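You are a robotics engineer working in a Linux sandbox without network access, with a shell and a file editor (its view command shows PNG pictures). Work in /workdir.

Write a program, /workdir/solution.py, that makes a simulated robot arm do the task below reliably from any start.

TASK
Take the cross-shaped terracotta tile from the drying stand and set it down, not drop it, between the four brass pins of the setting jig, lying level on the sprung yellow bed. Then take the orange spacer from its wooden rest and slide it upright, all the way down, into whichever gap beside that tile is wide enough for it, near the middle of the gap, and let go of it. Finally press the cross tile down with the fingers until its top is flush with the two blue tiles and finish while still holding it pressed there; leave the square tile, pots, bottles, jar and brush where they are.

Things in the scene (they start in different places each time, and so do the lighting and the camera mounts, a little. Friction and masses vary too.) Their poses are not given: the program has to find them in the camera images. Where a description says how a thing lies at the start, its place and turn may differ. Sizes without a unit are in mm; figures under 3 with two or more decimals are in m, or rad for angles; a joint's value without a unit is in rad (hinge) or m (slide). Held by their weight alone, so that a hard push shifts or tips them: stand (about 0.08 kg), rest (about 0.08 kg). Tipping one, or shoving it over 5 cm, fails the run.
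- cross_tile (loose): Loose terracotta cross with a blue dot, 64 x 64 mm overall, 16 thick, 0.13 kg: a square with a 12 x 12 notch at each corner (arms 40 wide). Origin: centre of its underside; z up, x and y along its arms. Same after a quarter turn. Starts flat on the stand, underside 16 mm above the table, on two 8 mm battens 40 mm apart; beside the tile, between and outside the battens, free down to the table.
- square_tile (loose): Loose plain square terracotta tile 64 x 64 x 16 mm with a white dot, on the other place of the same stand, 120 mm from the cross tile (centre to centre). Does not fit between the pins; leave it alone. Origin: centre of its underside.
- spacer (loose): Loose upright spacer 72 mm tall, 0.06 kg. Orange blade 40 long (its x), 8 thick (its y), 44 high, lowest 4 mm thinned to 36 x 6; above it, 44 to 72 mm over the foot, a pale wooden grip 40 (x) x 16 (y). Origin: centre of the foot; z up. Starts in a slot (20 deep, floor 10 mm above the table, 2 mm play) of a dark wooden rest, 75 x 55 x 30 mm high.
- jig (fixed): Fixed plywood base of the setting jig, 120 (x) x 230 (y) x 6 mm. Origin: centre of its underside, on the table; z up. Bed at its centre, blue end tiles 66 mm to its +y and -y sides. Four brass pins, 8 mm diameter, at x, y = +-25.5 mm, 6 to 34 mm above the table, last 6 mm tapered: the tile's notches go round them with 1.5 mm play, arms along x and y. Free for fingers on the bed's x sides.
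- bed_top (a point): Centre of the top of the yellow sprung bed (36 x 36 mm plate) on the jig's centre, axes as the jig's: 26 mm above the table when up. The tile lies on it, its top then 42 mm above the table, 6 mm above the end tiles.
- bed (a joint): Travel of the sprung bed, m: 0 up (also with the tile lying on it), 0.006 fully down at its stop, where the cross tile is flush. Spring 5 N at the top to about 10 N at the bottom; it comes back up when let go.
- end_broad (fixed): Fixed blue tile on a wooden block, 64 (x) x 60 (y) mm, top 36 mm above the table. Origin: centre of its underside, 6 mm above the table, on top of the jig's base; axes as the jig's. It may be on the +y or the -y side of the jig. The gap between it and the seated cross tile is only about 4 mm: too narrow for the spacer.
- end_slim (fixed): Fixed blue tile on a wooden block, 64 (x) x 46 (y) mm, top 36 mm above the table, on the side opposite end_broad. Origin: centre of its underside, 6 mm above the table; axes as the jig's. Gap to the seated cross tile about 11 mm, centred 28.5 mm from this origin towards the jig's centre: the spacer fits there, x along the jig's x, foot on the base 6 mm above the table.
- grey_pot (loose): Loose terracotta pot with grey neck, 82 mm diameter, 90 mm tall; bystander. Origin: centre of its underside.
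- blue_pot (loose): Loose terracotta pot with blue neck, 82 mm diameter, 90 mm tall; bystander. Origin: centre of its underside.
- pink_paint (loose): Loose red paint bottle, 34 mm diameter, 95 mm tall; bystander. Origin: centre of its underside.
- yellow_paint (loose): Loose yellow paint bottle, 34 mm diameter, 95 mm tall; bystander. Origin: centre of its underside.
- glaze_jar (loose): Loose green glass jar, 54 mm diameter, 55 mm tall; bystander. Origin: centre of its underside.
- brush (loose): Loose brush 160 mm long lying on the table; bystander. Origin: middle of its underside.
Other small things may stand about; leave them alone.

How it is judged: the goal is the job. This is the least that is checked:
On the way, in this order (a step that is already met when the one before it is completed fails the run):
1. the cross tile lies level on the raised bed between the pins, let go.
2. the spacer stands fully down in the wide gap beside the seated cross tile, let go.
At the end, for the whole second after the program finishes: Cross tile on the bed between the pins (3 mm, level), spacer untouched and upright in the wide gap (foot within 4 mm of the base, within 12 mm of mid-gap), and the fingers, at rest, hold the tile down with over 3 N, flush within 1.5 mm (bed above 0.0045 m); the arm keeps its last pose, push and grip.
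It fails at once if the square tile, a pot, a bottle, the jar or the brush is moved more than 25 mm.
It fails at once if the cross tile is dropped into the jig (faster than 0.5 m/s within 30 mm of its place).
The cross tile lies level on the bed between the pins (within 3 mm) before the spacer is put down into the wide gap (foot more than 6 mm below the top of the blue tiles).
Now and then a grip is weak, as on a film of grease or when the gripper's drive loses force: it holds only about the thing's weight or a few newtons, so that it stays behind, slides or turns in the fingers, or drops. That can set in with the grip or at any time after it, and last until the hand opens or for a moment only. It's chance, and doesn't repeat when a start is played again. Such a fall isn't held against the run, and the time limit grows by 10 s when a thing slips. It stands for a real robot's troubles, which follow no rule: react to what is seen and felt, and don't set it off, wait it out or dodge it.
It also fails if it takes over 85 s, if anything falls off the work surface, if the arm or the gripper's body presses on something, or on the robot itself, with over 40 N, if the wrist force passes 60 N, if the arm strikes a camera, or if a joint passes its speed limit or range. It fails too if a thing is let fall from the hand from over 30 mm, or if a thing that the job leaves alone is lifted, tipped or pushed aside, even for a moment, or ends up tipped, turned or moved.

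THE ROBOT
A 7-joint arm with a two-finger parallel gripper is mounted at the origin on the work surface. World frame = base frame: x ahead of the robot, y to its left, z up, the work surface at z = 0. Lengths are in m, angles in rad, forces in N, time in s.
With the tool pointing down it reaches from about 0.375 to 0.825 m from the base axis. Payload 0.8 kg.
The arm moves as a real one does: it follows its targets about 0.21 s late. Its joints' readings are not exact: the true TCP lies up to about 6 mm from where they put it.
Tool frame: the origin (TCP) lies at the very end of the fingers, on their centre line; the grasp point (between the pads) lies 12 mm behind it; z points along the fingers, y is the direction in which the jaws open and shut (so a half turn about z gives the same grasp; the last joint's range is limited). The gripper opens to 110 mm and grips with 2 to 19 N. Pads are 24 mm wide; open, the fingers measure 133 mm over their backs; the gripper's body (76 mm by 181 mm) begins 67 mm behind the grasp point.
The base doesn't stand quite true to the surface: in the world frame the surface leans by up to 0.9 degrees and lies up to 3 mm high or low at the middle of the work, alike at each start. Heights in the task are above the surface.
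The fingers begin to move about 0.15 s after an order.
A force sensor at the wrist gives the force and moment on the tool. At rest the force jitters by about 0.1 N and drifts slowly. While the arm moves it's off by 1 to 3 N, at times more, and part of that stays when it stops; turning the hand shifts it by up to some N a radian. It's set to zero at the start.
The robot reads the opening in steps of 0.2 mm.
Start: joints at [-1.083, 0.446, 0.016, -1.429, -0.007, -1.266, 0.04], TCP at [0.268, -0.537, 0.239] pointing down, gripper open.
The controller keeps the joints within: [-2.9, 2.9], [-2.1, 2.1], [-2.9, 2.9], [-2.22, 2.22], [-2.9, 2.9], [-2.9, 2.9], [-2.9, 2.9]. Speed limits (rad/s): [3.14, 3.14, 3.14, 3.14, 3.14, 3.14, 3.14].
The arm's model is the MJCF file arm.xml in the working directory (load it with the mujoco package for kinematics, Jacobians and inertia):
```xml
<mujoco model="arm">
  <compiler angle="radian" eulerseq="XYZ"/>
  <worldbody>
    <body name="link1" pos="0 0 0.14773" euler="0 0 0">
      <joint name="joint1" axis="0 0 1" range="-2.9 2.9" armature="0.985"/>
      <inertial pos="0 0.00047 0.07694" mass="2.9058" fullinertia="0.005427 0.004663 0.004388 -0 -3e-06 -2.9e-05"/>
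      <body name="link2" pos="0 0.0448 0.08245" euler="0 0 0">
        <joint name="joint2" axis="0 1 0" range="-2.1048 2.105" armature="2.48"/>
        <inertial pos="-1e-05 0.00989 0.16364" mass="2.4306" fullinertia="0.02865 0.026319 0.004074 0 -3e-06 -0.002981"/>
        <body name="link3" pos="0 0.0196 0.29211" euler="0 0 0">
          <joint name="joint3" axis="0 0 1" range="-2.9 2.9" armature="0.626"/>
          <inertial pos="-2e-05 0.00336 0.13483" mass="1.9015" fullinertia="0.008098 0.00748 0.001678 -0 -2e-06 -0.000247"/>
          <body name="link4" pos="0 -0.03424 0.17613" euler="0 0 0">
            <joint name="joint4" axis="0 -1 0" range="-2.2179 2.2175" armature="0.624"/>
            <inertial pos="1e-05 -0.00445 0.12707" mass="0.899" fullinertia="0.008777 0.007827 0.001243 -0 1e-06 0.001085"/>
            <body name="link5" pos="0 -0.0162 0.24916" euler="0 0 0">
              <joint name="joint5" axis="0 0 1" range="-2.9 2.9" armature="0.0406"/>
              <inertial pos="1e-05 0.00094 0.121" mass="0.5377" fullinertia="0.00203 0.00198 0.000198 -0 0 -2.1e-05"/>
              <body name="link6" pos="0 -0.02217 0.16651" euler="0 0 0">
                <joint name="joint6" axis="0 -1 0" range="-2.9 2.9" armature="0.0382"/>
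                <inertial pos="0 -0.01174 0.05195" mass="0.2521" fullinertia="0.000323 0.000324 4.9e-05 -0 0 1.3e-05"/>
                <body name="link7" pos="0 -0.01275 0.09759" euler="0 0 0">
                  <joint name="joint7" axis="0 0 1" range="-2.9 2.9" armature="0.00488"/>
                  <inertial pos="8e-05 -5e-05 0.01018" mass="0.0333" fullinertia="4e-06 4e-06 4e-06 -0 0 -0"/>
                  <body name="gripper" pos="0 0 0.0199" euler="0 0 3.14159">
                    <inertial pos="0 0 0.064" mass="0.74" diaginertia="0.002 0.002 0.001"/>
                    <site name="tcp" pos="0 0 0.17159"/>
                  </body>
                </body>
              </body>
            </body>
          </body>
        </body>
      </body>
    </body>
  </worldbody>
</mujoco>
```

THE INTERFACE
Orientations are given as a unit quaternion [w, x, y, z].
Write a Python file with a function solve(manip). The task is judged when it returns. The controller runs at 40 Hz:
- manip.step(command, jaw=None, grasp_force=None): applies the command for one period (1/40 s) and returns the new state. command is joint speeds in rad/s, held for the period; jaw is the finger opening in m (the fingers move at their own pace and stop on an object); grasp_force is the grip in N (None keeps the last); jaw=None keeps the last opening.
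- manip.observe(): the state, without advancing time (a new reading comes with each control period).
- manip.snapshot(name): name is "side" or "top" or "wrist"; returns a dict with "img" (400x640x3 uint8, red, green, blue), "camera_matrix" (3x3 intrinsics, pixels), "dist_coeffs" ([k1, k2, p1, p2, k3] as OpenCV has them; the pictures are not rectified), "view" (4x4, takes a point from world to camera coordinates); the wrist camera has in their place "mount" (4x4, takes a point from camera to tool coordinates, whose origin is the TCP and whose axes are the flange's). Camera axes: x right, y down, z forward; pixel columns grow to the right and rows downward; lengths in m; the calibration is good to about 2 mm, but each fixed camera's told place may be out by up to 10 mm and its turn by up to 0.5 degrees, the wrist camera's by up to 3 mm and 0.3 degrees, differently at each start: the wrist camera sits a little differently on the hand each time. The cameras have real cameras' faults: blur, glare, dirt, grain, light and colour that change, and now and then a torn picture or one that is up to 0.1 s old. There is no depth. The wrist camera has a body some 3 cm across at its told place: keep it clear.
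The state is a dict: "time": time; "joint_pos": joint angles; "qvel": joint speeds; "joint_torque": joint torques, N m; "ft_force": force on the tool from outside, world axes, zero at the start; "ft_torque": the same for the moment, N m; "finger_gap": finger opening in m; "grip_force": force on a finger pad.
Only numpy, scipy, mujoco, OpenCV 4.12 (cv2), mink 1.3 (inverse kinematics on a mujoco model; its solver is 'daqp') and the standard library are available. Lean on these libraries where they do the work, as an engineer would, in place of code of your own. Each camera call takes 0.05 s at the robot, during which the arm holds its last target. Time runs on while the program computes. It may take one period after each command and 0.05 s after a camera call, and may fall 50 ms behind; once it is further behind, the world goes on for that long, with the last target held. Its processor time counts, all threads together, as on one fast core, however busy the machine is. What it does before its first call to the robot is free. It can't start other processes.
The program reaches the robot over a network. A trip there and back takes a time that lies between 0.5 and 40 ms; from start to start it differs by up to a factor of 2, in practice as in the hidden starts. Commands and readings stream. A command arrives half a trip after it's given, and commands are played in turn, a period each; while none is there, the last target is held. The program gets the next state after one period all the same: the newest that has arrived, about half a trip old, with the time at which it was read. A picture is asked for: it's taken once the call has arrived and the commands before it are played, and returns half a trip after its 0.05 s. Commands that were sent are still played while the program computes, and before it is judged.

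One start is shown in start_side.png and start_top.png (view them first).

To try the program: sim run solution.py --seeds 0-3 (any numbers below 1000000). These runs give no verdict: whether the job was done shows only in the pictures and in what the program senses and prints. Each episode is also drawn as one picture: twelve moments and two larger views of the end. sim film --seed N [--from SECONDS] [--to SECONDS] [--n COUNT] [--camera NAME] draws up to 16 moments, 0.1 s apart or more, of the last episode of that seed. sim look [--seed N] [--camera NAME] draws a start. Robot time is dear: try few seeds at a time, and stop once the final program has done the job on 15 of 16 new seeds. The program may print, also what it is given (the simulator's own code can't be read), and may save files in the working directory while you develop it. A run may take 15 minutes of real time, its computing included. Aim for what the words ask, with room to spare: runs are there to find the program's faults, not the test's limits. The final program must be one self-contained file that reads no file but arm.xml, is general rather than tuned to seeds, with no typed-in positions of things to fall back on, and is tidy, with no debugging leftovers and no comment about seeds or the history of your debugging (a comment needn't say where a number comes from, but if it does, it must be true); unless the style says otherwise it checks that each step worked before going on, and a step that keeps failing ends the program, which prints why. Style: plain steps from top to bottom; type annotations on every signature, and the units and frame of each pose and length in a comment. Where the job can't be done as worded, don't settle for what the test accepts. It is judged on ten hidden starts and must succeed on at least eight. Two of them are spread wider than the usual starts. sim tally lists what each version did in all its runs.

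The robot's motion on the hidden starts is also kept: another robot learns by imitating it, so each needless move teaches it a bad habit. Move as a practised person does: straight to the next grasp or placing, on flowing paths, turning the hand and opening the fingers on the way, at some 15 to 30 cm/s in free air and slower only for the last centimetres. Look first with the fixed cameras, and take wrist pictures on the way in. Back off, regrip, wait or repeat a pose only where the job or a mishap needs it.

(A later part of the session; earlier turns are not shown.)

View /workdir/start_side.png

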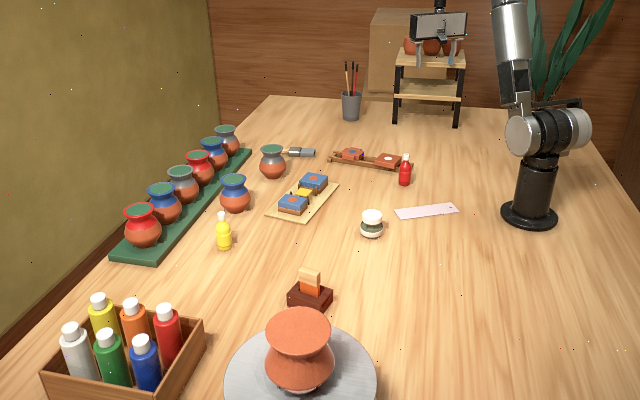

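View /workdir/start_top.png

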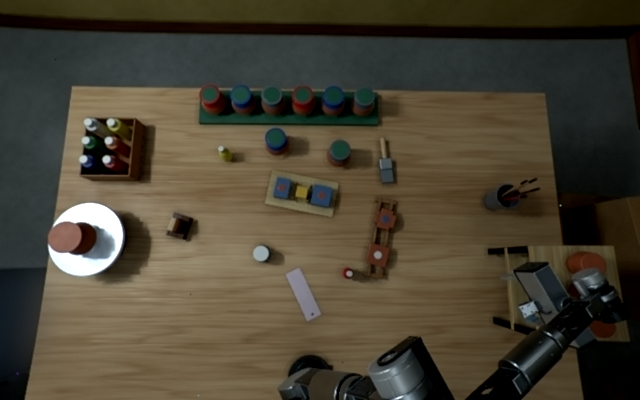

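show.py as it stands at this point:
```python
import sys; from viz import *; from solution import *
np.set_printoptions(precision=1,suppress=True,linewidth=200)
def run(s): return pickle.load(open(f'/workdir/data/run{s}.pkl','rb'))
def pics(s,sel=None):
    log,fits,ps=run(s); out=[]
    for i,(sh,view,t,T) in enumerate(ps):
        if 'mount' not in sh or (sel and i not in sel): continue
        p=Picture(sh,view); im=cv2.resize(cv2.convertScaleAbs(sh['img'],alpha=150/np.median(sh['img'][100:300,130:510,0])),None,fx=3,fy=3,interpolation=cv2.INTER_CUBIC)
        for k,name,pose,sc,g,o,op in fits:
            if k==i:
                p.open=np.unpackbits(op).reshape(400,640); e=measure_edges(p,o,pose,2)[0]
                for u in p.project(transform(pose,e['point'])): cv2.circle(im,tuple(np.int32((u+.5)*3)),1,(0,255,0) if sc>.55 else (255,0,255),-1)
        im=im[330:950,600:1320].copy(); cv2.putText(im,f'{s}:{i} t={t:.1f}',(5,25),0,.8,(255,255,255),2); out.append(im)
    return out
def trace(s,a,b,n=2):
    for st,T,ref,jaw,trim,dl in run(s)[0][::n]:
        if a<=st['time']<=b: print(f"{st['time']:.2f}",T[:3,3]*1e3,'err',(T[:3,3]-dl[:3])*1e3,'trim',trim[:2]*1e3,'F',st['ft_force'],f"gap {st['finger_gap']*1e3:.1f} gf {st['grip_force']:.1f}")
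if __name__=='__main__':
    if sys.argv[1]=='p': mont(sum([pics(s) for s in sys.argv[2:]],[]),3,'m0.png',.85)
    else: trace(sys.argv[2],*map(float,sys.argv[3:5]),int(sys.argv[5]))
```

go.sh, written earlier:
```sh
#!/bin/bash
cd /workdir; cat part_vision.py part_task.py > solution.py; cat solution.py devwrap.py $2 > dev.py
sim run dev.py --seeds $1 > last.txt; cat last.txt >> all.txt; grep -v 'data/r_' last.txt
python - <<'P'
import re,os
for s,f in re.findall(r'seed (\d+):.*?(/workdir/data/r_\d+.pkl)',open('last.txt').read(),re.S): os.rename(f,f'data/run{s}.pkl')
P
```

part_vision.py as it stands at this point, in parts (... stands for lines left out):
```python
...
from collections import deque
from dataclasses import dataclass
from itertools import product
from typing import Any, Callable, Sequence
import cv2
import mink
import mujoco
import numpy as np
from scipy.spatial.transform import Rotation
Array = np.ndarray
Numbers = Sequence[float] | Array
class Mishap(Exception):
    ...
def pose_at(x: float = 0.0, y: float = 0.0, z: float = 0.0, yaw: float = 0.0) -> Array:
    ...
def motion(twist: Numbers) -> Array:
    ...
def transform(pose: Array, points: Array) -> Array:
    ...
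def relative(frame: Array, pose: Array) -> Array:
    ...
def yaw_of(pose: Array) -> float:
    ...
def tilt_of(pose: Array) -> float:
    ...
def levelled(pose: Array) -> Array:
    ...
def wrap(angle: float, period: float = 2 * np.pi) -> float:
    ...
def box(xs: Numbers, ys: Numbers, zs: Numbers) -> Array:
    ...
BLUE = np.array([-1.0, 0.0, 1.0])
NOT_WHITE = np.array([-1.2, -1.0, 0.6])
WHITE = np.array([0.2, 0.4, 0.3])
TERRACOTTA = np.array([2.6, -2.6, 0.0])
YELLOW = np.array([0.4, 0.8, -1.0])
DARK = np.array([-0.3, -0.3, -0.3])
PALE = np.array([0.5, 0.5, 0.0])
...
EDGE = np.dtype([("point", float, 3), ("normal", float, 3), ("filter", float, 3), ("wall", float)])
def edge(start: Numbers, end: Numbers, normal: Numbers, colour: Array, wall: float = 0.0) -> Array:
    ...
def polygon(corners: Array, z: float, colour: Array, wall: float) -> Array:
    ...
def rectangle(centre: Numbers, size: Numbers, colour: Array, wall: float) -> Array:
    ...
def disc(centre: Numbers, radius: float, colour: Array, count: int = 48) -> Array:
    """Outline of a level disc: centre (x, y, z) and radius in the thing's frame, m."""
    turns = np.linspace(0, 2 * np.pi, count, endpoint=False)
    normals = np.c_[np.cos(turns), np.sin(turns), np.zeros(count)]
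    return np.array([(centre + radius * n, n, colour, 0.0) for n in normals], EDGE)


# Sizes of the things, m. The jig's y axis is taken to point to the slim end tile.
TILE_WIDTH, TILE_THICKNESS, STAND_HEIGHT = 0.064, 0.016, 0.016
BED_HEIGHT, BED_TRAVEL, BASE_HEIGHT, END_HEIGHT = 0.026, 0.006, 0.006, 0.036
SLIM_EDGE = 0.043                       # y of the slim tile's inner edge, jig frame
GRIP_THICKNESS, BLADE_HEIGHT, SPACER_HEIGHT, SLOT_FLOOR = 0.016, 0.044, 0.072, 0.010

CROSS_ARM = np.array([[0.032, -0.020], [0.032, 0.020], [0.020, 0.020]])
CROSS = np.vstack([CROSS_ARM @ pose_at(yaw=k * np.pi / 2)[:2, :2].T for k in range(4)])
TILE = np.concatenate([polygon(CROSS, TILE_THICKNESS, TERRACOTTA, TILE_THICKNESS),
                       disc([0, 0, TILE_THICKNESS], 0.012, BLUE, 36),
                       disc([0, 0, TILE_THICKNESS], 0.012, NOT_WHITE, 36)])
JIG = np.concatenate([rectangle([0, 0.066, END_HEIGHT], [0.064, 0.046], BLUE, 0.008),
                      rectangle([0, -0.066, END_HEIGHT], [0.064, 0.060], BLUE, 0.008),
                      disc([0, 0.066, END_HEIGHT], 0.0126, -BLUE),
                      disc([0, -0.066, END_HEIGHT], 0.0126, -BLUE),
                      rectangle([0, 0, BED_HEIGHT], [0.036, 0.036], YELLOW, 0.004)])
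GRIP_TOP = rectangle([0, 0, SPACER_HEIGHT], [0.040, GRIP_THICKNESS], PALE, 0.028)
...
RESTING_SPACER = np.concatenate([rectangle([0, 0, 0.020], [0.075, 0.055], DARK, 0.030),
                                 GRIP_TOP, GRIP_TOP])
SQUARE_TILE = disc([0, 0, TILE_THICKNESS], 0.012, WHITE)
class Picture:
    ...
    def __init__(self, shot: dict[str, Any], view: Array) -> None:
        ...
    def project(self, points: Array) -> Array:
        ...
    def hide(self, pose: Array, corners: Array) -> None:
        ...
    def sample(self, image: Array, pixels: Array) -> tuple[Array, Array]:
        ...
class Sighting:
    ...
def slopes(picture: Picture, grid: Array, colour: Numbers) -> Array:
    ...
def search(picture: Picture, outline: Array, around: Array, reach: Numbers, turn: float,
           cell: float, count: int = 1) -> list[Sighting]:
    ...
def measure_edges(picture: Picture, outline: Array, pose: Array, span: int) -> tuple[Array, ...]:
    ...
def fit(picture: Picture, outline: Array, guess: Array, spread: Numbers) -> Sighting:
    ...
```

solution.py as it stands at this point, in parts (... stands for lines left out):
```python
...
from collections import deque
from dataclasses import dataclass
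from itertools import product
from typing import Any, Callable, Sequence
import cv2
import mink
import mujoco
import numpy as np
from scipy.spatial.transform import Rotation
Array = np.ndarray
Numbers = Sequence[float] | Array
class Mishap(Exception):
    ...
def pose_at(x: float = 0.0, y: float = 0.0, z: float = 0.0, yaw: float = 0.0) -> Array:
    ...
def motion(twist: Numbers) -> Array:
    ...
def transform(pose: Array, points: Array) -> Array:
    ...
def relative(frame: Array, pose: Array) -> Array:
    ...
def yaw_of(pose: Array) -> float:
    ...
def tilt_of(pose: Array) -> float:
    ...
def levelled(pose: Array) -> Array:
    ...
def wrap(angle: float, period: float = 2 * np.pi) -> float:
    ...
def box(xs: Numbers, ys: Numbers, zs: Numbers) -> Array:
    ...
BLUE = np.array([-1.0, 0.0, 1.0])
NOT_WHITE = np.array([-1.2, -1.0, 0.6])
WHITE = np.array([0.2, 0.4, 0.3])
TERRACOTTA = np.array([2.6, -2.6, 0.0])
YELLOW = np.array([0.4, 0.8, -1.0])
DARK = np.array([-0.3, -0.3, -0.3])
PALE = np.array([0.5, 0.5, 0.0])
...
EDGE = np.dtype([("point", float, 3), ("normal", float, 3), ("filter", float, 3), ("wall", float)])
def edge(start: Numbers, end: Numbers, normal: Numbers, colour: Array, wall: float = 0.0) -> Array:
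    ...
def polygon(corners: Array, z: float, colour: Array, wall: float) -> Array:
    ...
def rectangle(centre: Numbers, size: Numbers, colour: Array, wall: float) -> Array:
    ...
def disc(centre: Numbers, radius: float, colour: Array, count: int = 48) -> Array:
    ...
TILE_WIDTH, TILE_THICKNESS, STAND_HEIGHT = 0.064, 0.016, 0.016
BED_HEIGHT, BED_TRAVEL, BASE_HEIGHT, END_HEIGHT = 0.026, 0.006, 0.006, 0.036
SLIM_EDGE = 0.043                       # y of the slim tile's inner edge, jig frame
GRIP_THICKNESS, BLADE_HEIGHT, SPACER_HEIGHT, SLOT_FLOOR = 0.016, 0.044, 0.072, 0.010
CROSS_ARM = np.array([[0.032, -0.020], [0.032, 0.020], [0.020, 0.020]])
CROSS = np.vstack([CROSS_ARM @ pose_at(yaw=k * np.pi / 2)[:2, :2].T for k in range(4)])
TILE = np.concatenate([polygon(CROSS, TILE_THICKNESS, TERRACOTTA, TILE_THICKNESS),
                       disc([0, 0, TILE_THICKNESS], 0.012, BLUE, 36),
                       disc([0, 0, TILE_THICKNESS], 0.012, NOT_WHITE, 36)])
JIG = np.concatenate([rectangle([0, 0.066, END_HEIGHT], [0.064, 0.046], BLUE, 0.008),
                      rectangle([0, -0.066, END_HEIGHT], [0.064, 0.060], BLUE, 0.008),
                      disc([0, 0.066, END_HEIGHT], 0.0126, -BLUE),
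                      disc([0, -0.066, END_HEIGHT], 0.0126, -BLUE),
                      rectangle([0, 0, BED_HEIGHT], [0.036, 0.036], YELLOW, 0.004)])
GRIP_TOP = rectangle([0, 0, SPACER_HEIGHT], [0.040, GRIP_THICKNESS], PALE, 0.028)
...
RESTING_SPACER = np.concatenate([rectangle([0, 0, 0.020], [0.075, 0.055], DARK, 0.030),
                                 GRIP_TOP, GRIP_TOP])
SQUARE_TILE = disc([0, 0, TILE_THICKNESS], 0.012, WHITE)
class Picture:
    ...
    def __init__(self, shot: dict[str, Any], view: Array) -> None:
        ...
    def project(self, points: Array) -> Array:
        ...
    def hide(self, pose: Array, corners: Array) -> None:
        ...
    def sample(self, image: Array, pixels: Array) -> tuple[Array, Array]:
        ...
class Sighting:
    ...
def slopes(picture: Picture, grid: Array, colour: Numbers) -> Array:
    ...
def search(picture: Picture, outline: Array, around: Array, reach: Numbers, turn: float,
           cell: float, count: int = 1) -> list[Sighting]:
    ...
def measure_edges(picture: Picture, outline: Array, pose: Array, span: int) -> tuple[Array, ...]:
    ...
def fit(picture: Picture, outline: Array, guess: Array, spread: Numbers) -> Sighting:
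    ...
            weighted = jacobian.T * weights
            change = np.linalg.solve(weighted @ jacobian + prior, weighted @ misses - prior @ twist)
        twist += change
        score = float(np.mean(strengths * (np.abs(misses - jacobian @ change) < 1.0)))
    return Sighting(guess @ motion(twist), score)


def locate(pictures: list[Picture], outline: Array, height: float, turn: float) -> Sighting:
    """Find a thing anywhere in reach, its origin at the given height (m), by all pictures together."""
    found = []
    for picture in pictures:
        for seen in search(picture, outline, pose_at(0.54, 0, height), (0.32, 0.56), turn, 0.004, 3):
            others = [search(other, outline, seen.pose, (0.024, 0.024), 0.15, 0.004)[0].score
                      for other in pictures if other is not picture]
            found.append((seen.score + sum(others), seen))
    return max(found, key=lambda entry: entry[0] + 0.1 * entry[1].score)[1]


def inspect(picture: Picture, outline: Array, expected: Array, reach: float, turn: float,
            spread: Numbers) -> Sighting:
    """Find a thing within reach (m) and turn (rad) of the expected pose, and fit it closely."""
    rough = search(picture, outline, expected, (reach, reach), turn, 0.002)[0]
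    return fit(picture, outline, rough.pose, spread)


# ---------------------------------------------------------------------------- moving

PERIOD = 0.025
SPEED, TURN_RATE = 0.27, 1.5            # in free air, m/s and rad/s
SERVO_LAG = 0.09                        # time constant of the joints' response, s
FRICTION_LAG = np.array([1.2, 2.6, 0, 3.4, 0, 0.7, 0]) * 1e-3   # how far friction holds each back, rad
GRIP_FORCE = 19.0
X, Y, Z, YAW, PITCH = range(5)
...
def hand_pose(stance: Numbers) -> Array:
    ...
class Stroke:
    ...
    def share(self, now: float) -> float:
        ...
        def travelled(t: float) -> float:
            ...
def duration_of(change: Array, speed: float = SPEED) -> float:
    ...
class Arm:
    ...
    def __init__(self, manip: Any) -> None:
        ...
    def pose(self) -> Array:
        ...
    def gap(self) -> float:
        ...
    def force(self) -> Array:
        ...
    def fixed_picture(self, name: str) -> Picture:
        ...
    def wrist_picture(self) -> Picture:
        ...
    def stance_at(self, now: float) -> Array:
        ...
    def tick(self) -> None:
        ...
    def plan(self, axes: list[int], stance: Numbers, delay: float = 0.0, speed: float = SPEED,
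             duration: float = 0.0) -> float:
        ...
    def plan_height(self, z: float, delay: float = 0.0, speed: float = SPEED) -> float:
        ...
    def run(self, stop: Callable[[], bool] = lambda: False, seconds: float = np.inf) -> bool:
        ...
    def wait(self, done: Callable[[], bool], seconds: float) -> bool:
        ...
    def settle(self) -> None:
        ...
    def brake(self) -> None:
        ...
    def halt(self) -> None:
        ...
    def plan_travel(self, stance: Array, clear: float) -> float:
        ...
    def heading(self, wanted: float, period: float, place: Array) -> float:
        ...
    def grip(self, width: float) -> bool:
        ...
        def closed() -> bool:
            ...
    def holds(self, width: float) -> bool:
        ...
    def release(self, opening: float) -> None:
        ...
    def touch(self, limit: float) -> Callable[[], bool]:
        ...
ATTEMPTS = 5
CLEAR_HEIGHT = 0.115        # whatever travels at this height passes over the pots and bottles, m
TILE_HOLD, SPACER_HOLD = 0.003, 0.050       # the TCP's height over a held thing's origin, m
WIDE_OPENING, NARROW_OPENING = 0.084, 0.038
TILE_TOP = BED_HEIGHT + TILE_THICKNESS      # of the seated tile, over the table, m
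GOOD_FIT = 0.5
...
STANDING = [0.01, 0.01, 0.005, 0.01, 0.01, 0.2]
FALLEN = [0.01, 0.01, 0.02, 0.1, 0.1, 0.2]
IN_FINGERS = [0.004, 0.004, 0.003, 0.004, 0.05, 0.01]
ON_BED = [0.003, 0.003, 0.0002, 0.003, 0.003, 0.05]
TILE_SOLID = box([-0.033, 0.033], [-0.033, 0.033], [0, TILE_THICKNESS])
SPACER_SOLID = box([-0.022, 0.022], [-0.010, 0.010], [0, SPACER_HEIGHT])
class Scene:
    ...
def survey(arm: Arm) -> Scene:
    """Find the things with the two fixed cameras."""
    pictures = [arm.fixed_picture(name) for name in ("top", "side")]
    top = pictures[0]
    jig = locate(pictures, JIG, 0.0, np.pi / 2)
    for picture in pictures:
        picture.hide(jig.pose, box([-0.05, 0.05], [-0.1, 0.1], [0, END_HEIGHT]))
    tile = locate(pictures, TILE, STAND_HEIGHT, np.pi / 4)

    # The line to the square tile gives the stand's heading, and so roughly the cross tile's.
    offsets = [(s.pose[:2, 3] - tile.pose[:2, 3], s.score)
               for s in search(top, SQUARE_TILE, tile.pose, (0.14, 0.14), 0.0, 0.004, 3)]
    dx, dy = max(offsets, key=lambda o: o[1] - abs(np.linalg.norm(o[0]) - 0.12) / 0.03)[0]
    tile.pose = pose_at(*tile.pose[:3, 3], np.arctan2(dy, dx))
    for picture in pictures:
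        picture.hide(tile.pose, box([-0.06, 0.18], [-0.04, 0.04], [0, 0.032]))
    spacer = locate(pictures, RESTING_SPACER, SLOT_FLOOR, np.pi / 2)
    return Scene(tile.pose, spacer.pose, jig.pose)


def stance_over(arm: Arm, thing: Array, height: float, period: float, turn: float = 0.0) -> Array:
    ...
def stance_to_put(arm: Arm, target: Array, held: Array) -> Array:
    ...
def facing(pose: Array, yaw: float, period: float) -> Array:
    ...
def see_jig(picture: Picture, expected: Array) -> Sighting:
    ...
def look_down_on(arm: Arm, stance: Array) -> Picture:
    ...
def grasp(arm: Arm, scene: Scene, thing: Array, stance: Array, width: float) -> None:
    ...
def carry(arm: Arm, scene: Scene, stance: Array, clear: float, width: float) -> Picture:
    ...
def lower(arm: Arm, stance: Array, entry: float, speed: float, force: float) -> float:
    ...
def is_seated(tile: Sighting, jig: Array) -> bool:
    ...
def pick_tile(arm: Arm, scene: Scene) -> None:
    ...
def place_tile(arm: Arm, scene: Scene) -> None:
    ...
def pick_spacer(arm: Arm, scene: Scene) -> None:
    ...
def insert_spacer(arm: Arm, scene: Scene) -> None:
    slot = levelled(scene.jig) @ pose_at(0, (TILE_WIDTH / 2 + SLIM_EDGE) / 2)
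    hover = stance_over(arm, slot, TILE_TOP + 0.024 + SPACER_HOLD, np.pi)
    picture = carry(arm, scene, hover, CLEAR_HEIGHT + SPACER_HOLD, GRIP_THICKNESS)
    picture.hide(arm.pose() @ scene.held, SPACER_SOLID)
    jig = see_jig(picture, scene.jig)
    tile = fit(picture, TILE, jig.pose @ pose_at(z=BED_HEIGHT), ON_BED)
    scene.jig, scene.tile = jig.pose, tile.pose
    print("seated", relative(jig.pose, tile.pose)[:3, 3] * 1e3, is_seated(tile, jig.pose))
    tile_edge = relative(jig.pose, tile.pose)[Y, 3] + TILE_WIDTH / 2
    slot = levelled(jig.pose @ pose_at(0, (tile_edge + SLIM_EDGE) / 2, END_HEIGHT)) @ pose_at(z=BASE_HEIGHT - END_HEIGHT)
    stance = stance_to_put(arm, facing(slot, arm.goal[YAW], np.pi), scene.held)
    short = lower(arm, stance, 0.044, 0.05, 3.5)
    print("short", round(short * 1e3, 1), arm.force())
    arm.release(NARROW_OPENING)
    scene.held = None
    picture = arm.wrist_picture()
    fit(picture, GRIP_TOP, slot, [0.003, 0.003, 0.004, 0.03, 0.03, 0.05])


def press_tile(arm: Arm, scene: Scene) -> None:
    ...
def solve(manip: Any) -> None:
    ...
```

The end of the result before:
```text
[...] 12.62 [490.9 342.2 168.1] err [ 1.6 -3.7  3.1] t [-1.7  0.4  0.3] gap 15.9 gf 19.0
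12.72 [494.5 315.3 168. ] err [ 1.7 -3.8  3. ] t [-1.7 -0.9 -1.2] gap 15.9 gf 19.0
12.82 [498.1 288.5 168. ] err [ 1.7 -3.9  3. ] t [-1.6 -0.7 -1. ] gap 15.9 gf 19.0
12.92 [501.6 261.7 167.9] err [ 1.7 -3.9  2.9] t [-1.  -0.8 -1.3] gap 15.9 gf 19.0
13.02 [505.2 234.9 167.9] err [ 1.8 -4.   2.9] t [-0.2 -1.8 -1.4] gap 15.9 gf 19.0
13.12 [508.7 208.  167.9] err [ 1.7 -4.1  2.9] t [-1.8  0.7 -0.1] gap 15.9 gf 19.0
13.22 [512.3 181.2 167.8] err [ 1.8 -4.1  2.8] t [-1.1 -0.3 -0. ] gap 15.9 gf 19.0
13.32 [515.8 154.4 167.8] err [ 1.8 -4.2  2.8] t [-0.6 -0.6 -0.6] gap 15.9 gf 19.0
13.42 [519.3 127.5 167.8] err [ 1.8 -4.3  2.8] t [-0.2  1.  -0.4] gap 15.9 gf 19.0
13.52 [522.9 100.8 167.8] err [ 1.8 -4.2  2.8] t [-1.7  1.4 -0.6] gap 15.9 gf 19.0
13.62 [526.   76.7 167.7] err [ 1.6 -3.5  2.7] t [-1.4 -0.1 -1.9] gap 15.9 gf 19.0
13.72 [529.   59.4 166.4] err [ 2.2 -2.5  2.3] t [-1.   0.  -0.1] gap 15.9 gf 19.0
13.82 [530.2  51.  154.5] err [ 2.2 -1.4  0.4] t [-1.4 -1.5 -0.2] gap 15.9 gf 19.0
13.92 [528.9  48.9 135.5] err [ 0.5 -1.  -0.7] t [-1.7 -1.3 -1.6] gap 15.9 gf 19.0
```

```bash
cd /workdir; python - <<'E'
from show import *
mont(sum([pics(s,[3,5,6,7]) for s in range(4)],[]),4,'m0.png',.66)
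E
```

View /workdir/pics/m0.png

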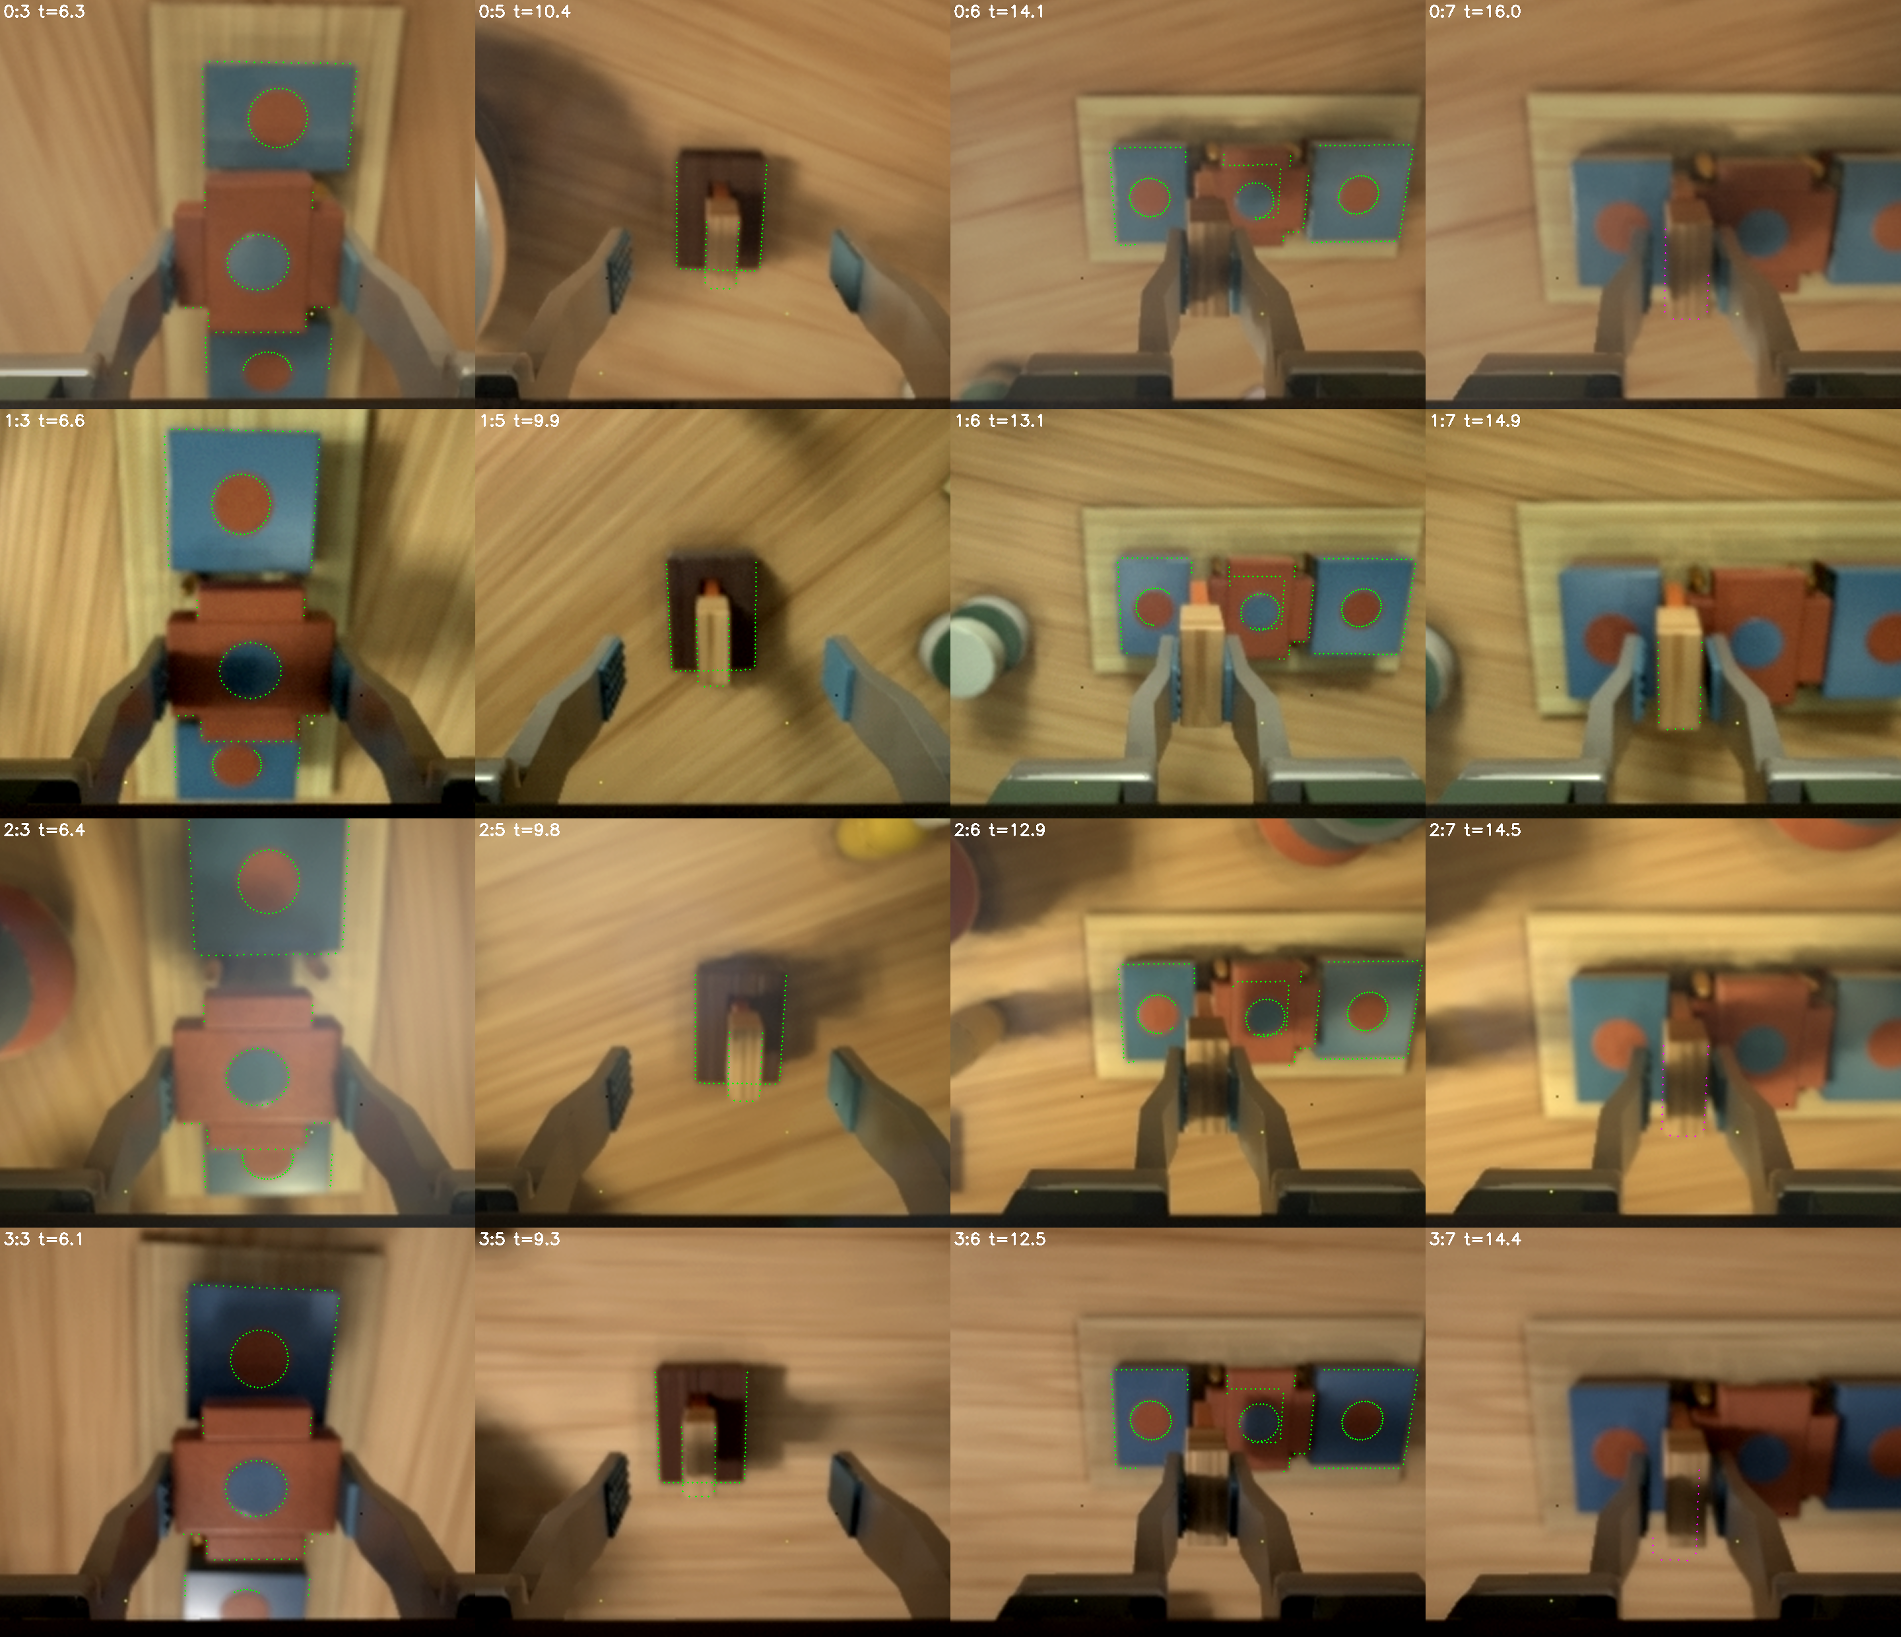

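```bash
cd /workdir; python - <<'E'
s=open('part_task.py').read()
a=s.index('def locate('); b=s.index('def inspect(')
s=s[:a]+'''def locate(pictures: list[Picture], outline: Array, height: float, turn: float) -> Sighting:
    """Find a thing anywhere in reach, its origin at the given height (m), by all pictures together.

    The pose is taken from the first picture that shows the thing fairly well.
    """
    candidates = [[seen if other is picture else search(other, outline, seen.pose, (0.03, 0.03), 0.15, 0.004)[0]
                   for other in pictures]
                  for picture in pictures
                  for seen in search(picture, outline, pose_at(0.54, 0, height), (0.32, 0.56), turn, 0.004, 3)]
    views = max(candidates, key=lambda views: sum(seen.score for seen in views))
    score = max(seen.score for seen in views)
    return Sighting(next(seen.pose for seen in views if seen.score >= 0.6 * score), score)


'''+s[b:]
s=s.replace('jig = locate(pictures, JIG,','jig = locate(pictures, EMPTY_JIG,')
s=s.replace('''    fit(picture, GRIP_TOP, slot, [0.003, 0.003, 0.004, 0.03, 0.03, 0.05])\n''','')
s=s.replace('    return Scene(tile.pose','    print(*[(x.pose[:3,3]*1e3, round(np.degrees(yaw_of(x.pose))), round(float(x.score),2)) for x in (tile,jig,spacer)])\n    return Scene(tile.pose')
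open('part_task.py','w').write(s)
s=open('part_vision.py').read()
s=s.replace('''-BLUE),
                      rectangle([0, 0, BED_HEIGHT], [0.036, 0.036], YELLOW, 0.004)])''','''-BLUE)])
EMPTY_JIG = np.concatenate([JIG, rectangle([0, 0, BED_HEIGHT], [0.036, 0.036], YELLOW, 0.0)])''')
open('part_vision.py','w').write(s)
E
./go.sh 4-13 | grep -v drawn
```

```text
seed 4: ran (18.82 s, 0.31 s of it while the program computed)
  peaks (forces smoothed over 0.04 s; joint_speed as a share of its limit): {'wrist_N': 17.85, 'joint_speed': 0.31}
  printed:
    (array([ 584., -292.,   16.]), 178, 0.64) (array([516., -28.,   0.]), -4, 0.67) (array([552., 392.,  10.]), -40, 0.56)
      t=2.4 pic2 TILE [ 598.4 -286.1   14.4] yaw 172.1 tilt 0.1 score 1.00
      t=6.0 pic3 TILE [514.5 -27.8  54.2] yaw -94.3 tilt 0.7 score 0.96
      t=6.0 pic3 JIG [523.1 -23.3   1. ] yaw -2.9 tilt 0.4 score 0.55
    held [1.1 0.8 2.8]
    short -0.2 [0.6 0.3 2.7]
      t=7.2 pic4 TILE [522.9 -23.2  26.8] yaw -92.8 tilt 0.2 score 0.97
    seated [-0.2  0.3 25.7] True
      t=9.7 pic5 RESTING_SPACER [550.1 401.   15.7] yaw -42.2 tilt 0.5 score 0.77
      t=13.3 pic6 JIG [523.  -21.9   3.1] yaw -3.2 tilt 0.7 score 0.81
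      t=13.3 pic6 TILE [523.1 -22.   29.1] yaw -2.4 tilt 0.7 score 0.84
    seated [-0.2  0.2 26. ] True
    short -0.9 [-1.  -1.9  8.1]
    pressed -5.6 [-4.   2.1 17.5]
seed 5: ran (17.56 s, 0.38 s of it while the program computed)
  peaks (forces smoothed over 0.04 s; joint_speed as a share of its limit): {'wrist_N': 14.92, 'joint_speed': 0.4}
  printed:
    (array([ 372., -384.,   16.]), -23, 0.62) (array([592.,  -8.,   0.]), -4, 0.66) (array([516., 260.,  10.]), -20, 0.62)
      t=1.7 pic2 TILE [ 381.6 -388.9   12.8] yaw -27.0 tilt 0.0 score 0.99
      t=6.0 pic3 TILE [591.3  -6.8  57.9] yaw -94.1 tilt 1.0 score 0.94
      t=6.0 pic3 JIG [593.7  -5.1   2.3] yaw -3.4 tilt 1.1 score 0.88
    held [0.3 1.4 0.2]
    short 0.8 [-0.2 -0.4  1.7]
      t=7.1 pic4 TILE [593.7  -5.2  28.9] yaw -93.9 tilt 1.3 score 1.00
    seated [ 0.   0.3 26.6] True
      t=9.1 pic5 RESTING_SPACER [516.8 265.6  14.1] yaw -20.9 tilt 0.8 score 0.63
      t=12.2 pic6 JIG [596.   -3.3   2.8] yaw -3.3 tilt 0.8 score 1.00
      t=12.2 pic6 TILE [595.9  -3.4  28.8] yaw -3.4 tilt 0.8 score 0.92
    seated [-0.   0.3 26. ] True
    short -0.1 [-0.7 -0.3  4.2]
    pressed -4.2 [-3.6  0.  14.4]
seed 6: ran (18.02 s, 0.3 s of it while the program computed)
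  peaks (forces smoothed over 0.04 s; joint_speed as a share of its limit): {'wrist_N': 14.17, 'joint_speed': 0.43}
  printed:
    (array([ 388., -256.,   16.]), -23, 0.63) (array([612.,  88.,   0.]), 4, 0.74) (array([580., 280.,  10.]), 0, 0.58)
      t=2.1 pic2 TILE [ 391.6 -250.4   16.5] yaw -18.7 tilt 0.2 score 1.00
      t=6.2 pic3 TILE [611.1  86.5  58.4] yaw -85.4 tilt 1.0 score 1.00
      t=6.2 pic3 JIG [613.9  96.7   8.2] yaw 3.4 tilt 0.9 score 0.77
      t=6.2 pic3 JIG [613.7  97.5   7.3] yaw -176.7 tilt 1.5 score 0.93
    held [ 2.5  1.8 -0.4]
    short -0.1 [-0.4 -0.2  3.3]
      t=7.5 pic4 TILE [614.1  97.4  32.9] yaw -86.5 tilt 0.7 score 1.00
    seated [-0.3 -0.5 25.6] True
      t=9.4 pic5 RESTING_SPACER [582.2 286.   18.1] yaw 4.3 tilt 0.4 score 0.78
      t=12.4 pic6 JIG [614.8  97.3   7.8] yaw -176.6 tilt 0.6 score 0.95
      t=12.4 pic6 TILE [615.4  97.5  33.8] yaw -176.5 tilt 0.7 score 0.90
    seated [-0.6 -0.5 26. ] True
    short -0.7 [-1.9 -0.   4.9]
    pressed -8.3 [-4.7  1.2 13.8]
seed 7: ran (18.91 s, 0.3 s of it while the program computed)
  peaks (forces smoothed over 0.04 s; joint_speed as a share of its limit): {'wrist_N': 16.27, 'joint_speed': 0.32}
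  printed:
    (array([ 428., -332.,   16.]), -2, 0.65) (array([572.,   8.,   0.]), -9, 0.7) (array([408., 436.,  10.]), 10, 0.48)
      t=1.9 pic2 TILE [ 434.  -324.1   14.5] yaw -9.8 tilt 0.1 score 1.00
      t=5.9 pic3 TILE [572.3   7.2  56.7] yaw -98.5 tilt 0.8 score 0.99
      t=5.9 pic3 JIG [577.3  15.9   3.8] yaw -8.2 tilt 0.8 score 0.89
    held [ 2.3 -0.  -0.2]
    short 0.1 [ 0.4 -0.4  3.7]
      t=7.1 pic4 TILE [577.7  15.1  30.7] yaw -97.8 tilt 0.5 score 1.00
    seated [ 0.5 -0.4 27. ] True
      t=9.8 pic5 RESTING_SPACER [406.4 440.3  17.5] yaw 8.5 tilt 0.5 score 0.74
      t=13.5 pic6 JIG [575.4  15.8   5.3] yaw -8.0 tilt 0.5 score 0.99
      t=13.5 pic6 TILE [575.6  15.3  31.3] yaw -7.7 tilt 0.5 score 0.98
    seated [ 0.2 -0.3 26. ] True
    short 0.8 [-1.   0.2  3.3]
    pressed -6.8 [-5.3 -0.2 15.4]
seed 8: ran (17.84 s, 0.33 s of it while the program computed)
  peaks (forces smoothed over 0.04 s; joint_speed as a share of its limit): {'wrist_N': 22.11, 'joint_speed': 0.27}
  printed:
    (array([ 380., -188.,   16.]), 8, 0.67) (array([432., -12.,   0.]), 9, 0.69) (array([512., 324.,  10.]), 0, 0.61)
      t=2.4 pic2 TILE [ 381.9 -177.9   15.6] yaw 16.6 tilt 0.1 score 0.99
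      t=5.7 pic3 TILE [433.8 -15.1  57.2] yaw -81.4 tilt 0.5 score 0.98
      t=5.7 pic3 JIG [431.7  -2.7   4. ] yaw 7.7 tilt 0.0 score 0.76
      t=5.7 pic3 JIG [431.6  -2.5   3.7] yaw -172.3 tilt 0.0 score 0.87
    held [ 4.  -0.2  0.5]
    short -1.1 [-1.1  0.2  3.2]
      t=6.9 pic4 TILE [431.1  -2.5  29.2] yaw -83.0 tilt 1.5 score 1.00
    seated [ 0.6 -0.1 25.5] True
      t=9.1 pic5 RESTING_SPACER [507.  330.7  21.1] yaw -8.2 tilt 0.2 score 0.84
      t=12.6 pic6 JIG [430.2  -3.1   4.1] yaw -172.5 tilt 0.9 score 0.97
      t=12.6 pic6 TILE [429.9  -3.7  30.1] yaw -172.5 tilt 0.9 score 1.00
    seated [ 0.6  0.3 26. ] True
    short 4.0 [-1.3  0.9 13.6]
    pressed -7.7 [-4.  -0.4 21.3]
seed 9: ran (4.37 s, 0.32 s of it while the program computed)
  peaks (forces smoothed over 0.04 s; joint_speed as a share of its limit): {'wrist_N': 0.82, 'joint_speed': 0.33}
  printed:
    (array([ 504., -312.,   16.]), -11, 0.63) (array([472., -68.,   0.]), 4, 0.56) (array([592., 340.,  10.]), -50, 0.57)
      t=2.2 pic2 TILE [ 528.8 -328.6   12.1] yaw -19.8 tilt 0.0 score 0.22
    MISHAP pick_tile the wrist camera does not show it
seed 10: ran (17.62 s, 0.35 s of it while the program computed)
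  peaks (forces smoothed over 0.04 s; joint_speed as a share of its limit): {'wrist_N': 17.84, 'joint_speed': 0.31}
  printed:
    (array([ 536., -304.,   16.]), -4, 0.63) (array([504., -36.,   0.]), -9, 0.71) (array([500., 236.,  10.]), -20, 0.64)
      t=2.3 pic2 TILE [ 544.9 -299.7   15.4] yaw -10.8 tilt 0.1 score 0.98
      t=6.0 pic3 TILE [504.3 -36.3  56.2] yaw -98.5 tilt 0.6 score 0.98
      t=6.0 pic3 JIG [507.6 -29.8   4.2] yaw -10.7 tilt 0.2 score 0.66
    held [ 1.7 -1.2  0.8]
    short -2.8 [-0.6  0.5  3.3]
      t=7.3 pic4 TILE [506.7 -29.8  27.8] yaw -100.8 tilt 0.8 score 0.96
    seated [-0.8 -0.2 23.6] True
      t=9.2 pic5 RESTING_SPACER [495.8 242.4  16.4] yaw -24.7 tilt 0.3 score 0.79
      t=12.3 pic6 JIG [503.9 -28.6   3.6] yaw -10.4 tilt 0.6 score 0.75
      t=12.3 pic6 TILE [502.5 -29.9  29.6] yaw -10.3 tilt 0.6 score 0.98
    seated [-1.2 -1.3 26. ] True
    short 1.0 [-1.5  0.   5.6]
    pressed -6.4 [-4.2 -2.5 16.9]
seed 11: ran (18.9 s, 0.37 s of it while the program computed)
  peaks (forces smoothed over 0.04 s; joint_speed as a share of its limit): {'wrist_N': 31.25, 'joint_speed': 0.36}
  printed:
    (array([ 320., -296.,   16.]), 15, 0.5) (array([544.,   8.,   0.]), -14, 0.67) (array([412., 372.,  10.]), 20, 0.58)
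      t=1.9 pic2 TILE [ 332.3 -288.8   12.1] yaw 26.9 tilt 0.1 score 1.00
      t=5.9 pic3 TILE [540.9   5.6  53.2] yaw -104.1 tilt 0.2 score 0.98
      t=5.9 pic3 JIG [554.8  15.5   3.5] yaw -14.0 tilt 0.1 score 0.65
      t=5.9 pic3 JIG [555.   16.5   2. ] yaw 165.9 tilt 0.6 score 0.72
    held [3.5 1.9 3. ]
    short -0.3 [-0.   0.1  3.6]
      t=7.2 pic4 TILE [555.6  16.7  28.2] yaw -104.9 tilt 1.8 score 0.98
    seated [-0.6 -0.5 26.2] True
      t=9.6 pic5 RESTING_SPACER [394.8 383.7  12.5] yaw 18.8 tilt 0.2 score 0.66
      t=13.4 pic6 JIG [552.8  14.3   3.4] yaw 166.1 tilt 0.7 score 0.99
      t=13.4 pic6 TILE [553.9  14.   29.3] yaw 165.3 tilt 0.7 score 1.00
    seated [-1.  -0.3 26. ] True
    short -1.7 [-0.7  0.4  6.7]
    pressed -5.2 [-3.3  1.7 15.8]
seed 12: ran (18.12 s, 0.27 s of it while the program computed)
  peaks (forces smoothed over 0.04 s; joint_speed as a share of its limit): {'wrist_N': 19.53, 'joint_speed': 0.47}
  printed:
    (array([ 420., -348.,   16.]), 17, 0.64) (array([448., 164.,   0.]), -9, 0.73) (array([632., 248.,  10.]), -20, 0.52)
      t=1.8 pic2 TILE [ 426.3 -351.7   14.6] yaw 17.4 tilt 0.1 score 0.98
      t=6.4 pic3 TILE [447.5 164.6  58.9] yaw -98.6 tilt 0.3 score 0.94
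      t=6.4 pic3 JIG [446.2 162.7   5.7] yaw -9.6 tilt 1.2 score 0.82
    held [ 1.   0.6 -1. ]
    short -1.3 [-1.  -0.3  3.4]
      t=7.6 pic4 TILE [445.8 161.5  31.2] yaw -100.6 tilt 1.5 score 0.98
    seated [-0.1 -0.7 25.5] True
      t=9.6 pic5 RESTING_SPACER [628.8 247.5  18.8] yaw -20.9 tilt 0.6 score 0.64
      t=12.5 pic6 JIG [446.2 164.5   6.2] yaw -9.4 tilt 1.1 score 0.82
      t=12.5 pic6 TILE [445.3 163.3  32.2] yaw -9.7 tilt 1.1 score 0.86
    seated [-0.7 -0.8 26. ] True
    short -1.0 [-2.6 -0.4  6.3]
    pressed -8.5 [-4.4 -3.1 19.5]
seed 13: ran (17.86 s, 0.3 s of it while the program computed)
  peaks (forces smoothed over 0.04 s; joint_speed as a share of its limit): {'wrist_N': 20.72, 'joint_speed': 0.42}
  printed:
    (array([ 404., -220.,   16.]), 0, 0.58) (array([460.,  72.,   0.]), -4, 0.72) (array([560., 252.,  10.]), 0, 0.57)
      t=2.2 pic2 TILE [ 398.8 -218.9   15.1] yaw -7.3 tilt 0.1 score 1.00
      t=6.0 pic3 TILE [458.9  70.9  57.2] yaw -94.4 tilt 0.5 score 0.95
      t=6.0 pic3 JIG [450.   71.    4.9] yaw -7.1 tilt 0.8 score 0.75
    held [1.3 2.2 0.3]
    short -2.1 [ 0.4 -0.2  2.8]
      t=7.3 pic4 TILE [449.2  70.1  29.9] yaw -97.0 tilt 1.0 score 0.99
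    seated [-0.6 -0.6 25. ] True
      t=9.4 pic5 RESTING_SPACER [548.1 250.9  16.4] yaw 1.7 tilt 0.5 score 0.64
      t=12.2 pic6 JIG [450.7  70.9   5. ] yaw -7.3 tilt 1.0 score 0.96
      t=12.2 pic6 TILE [450.   69.5  31. ] yaw -6.4 tilt 1.0 score 0.85
    seated [-0.4 -1.1 26. ] True
    short -1.5 [-1.2  0.1 10.4]
    pressed -7.9 [-3.8 -2.3 20.1]
10 run
```

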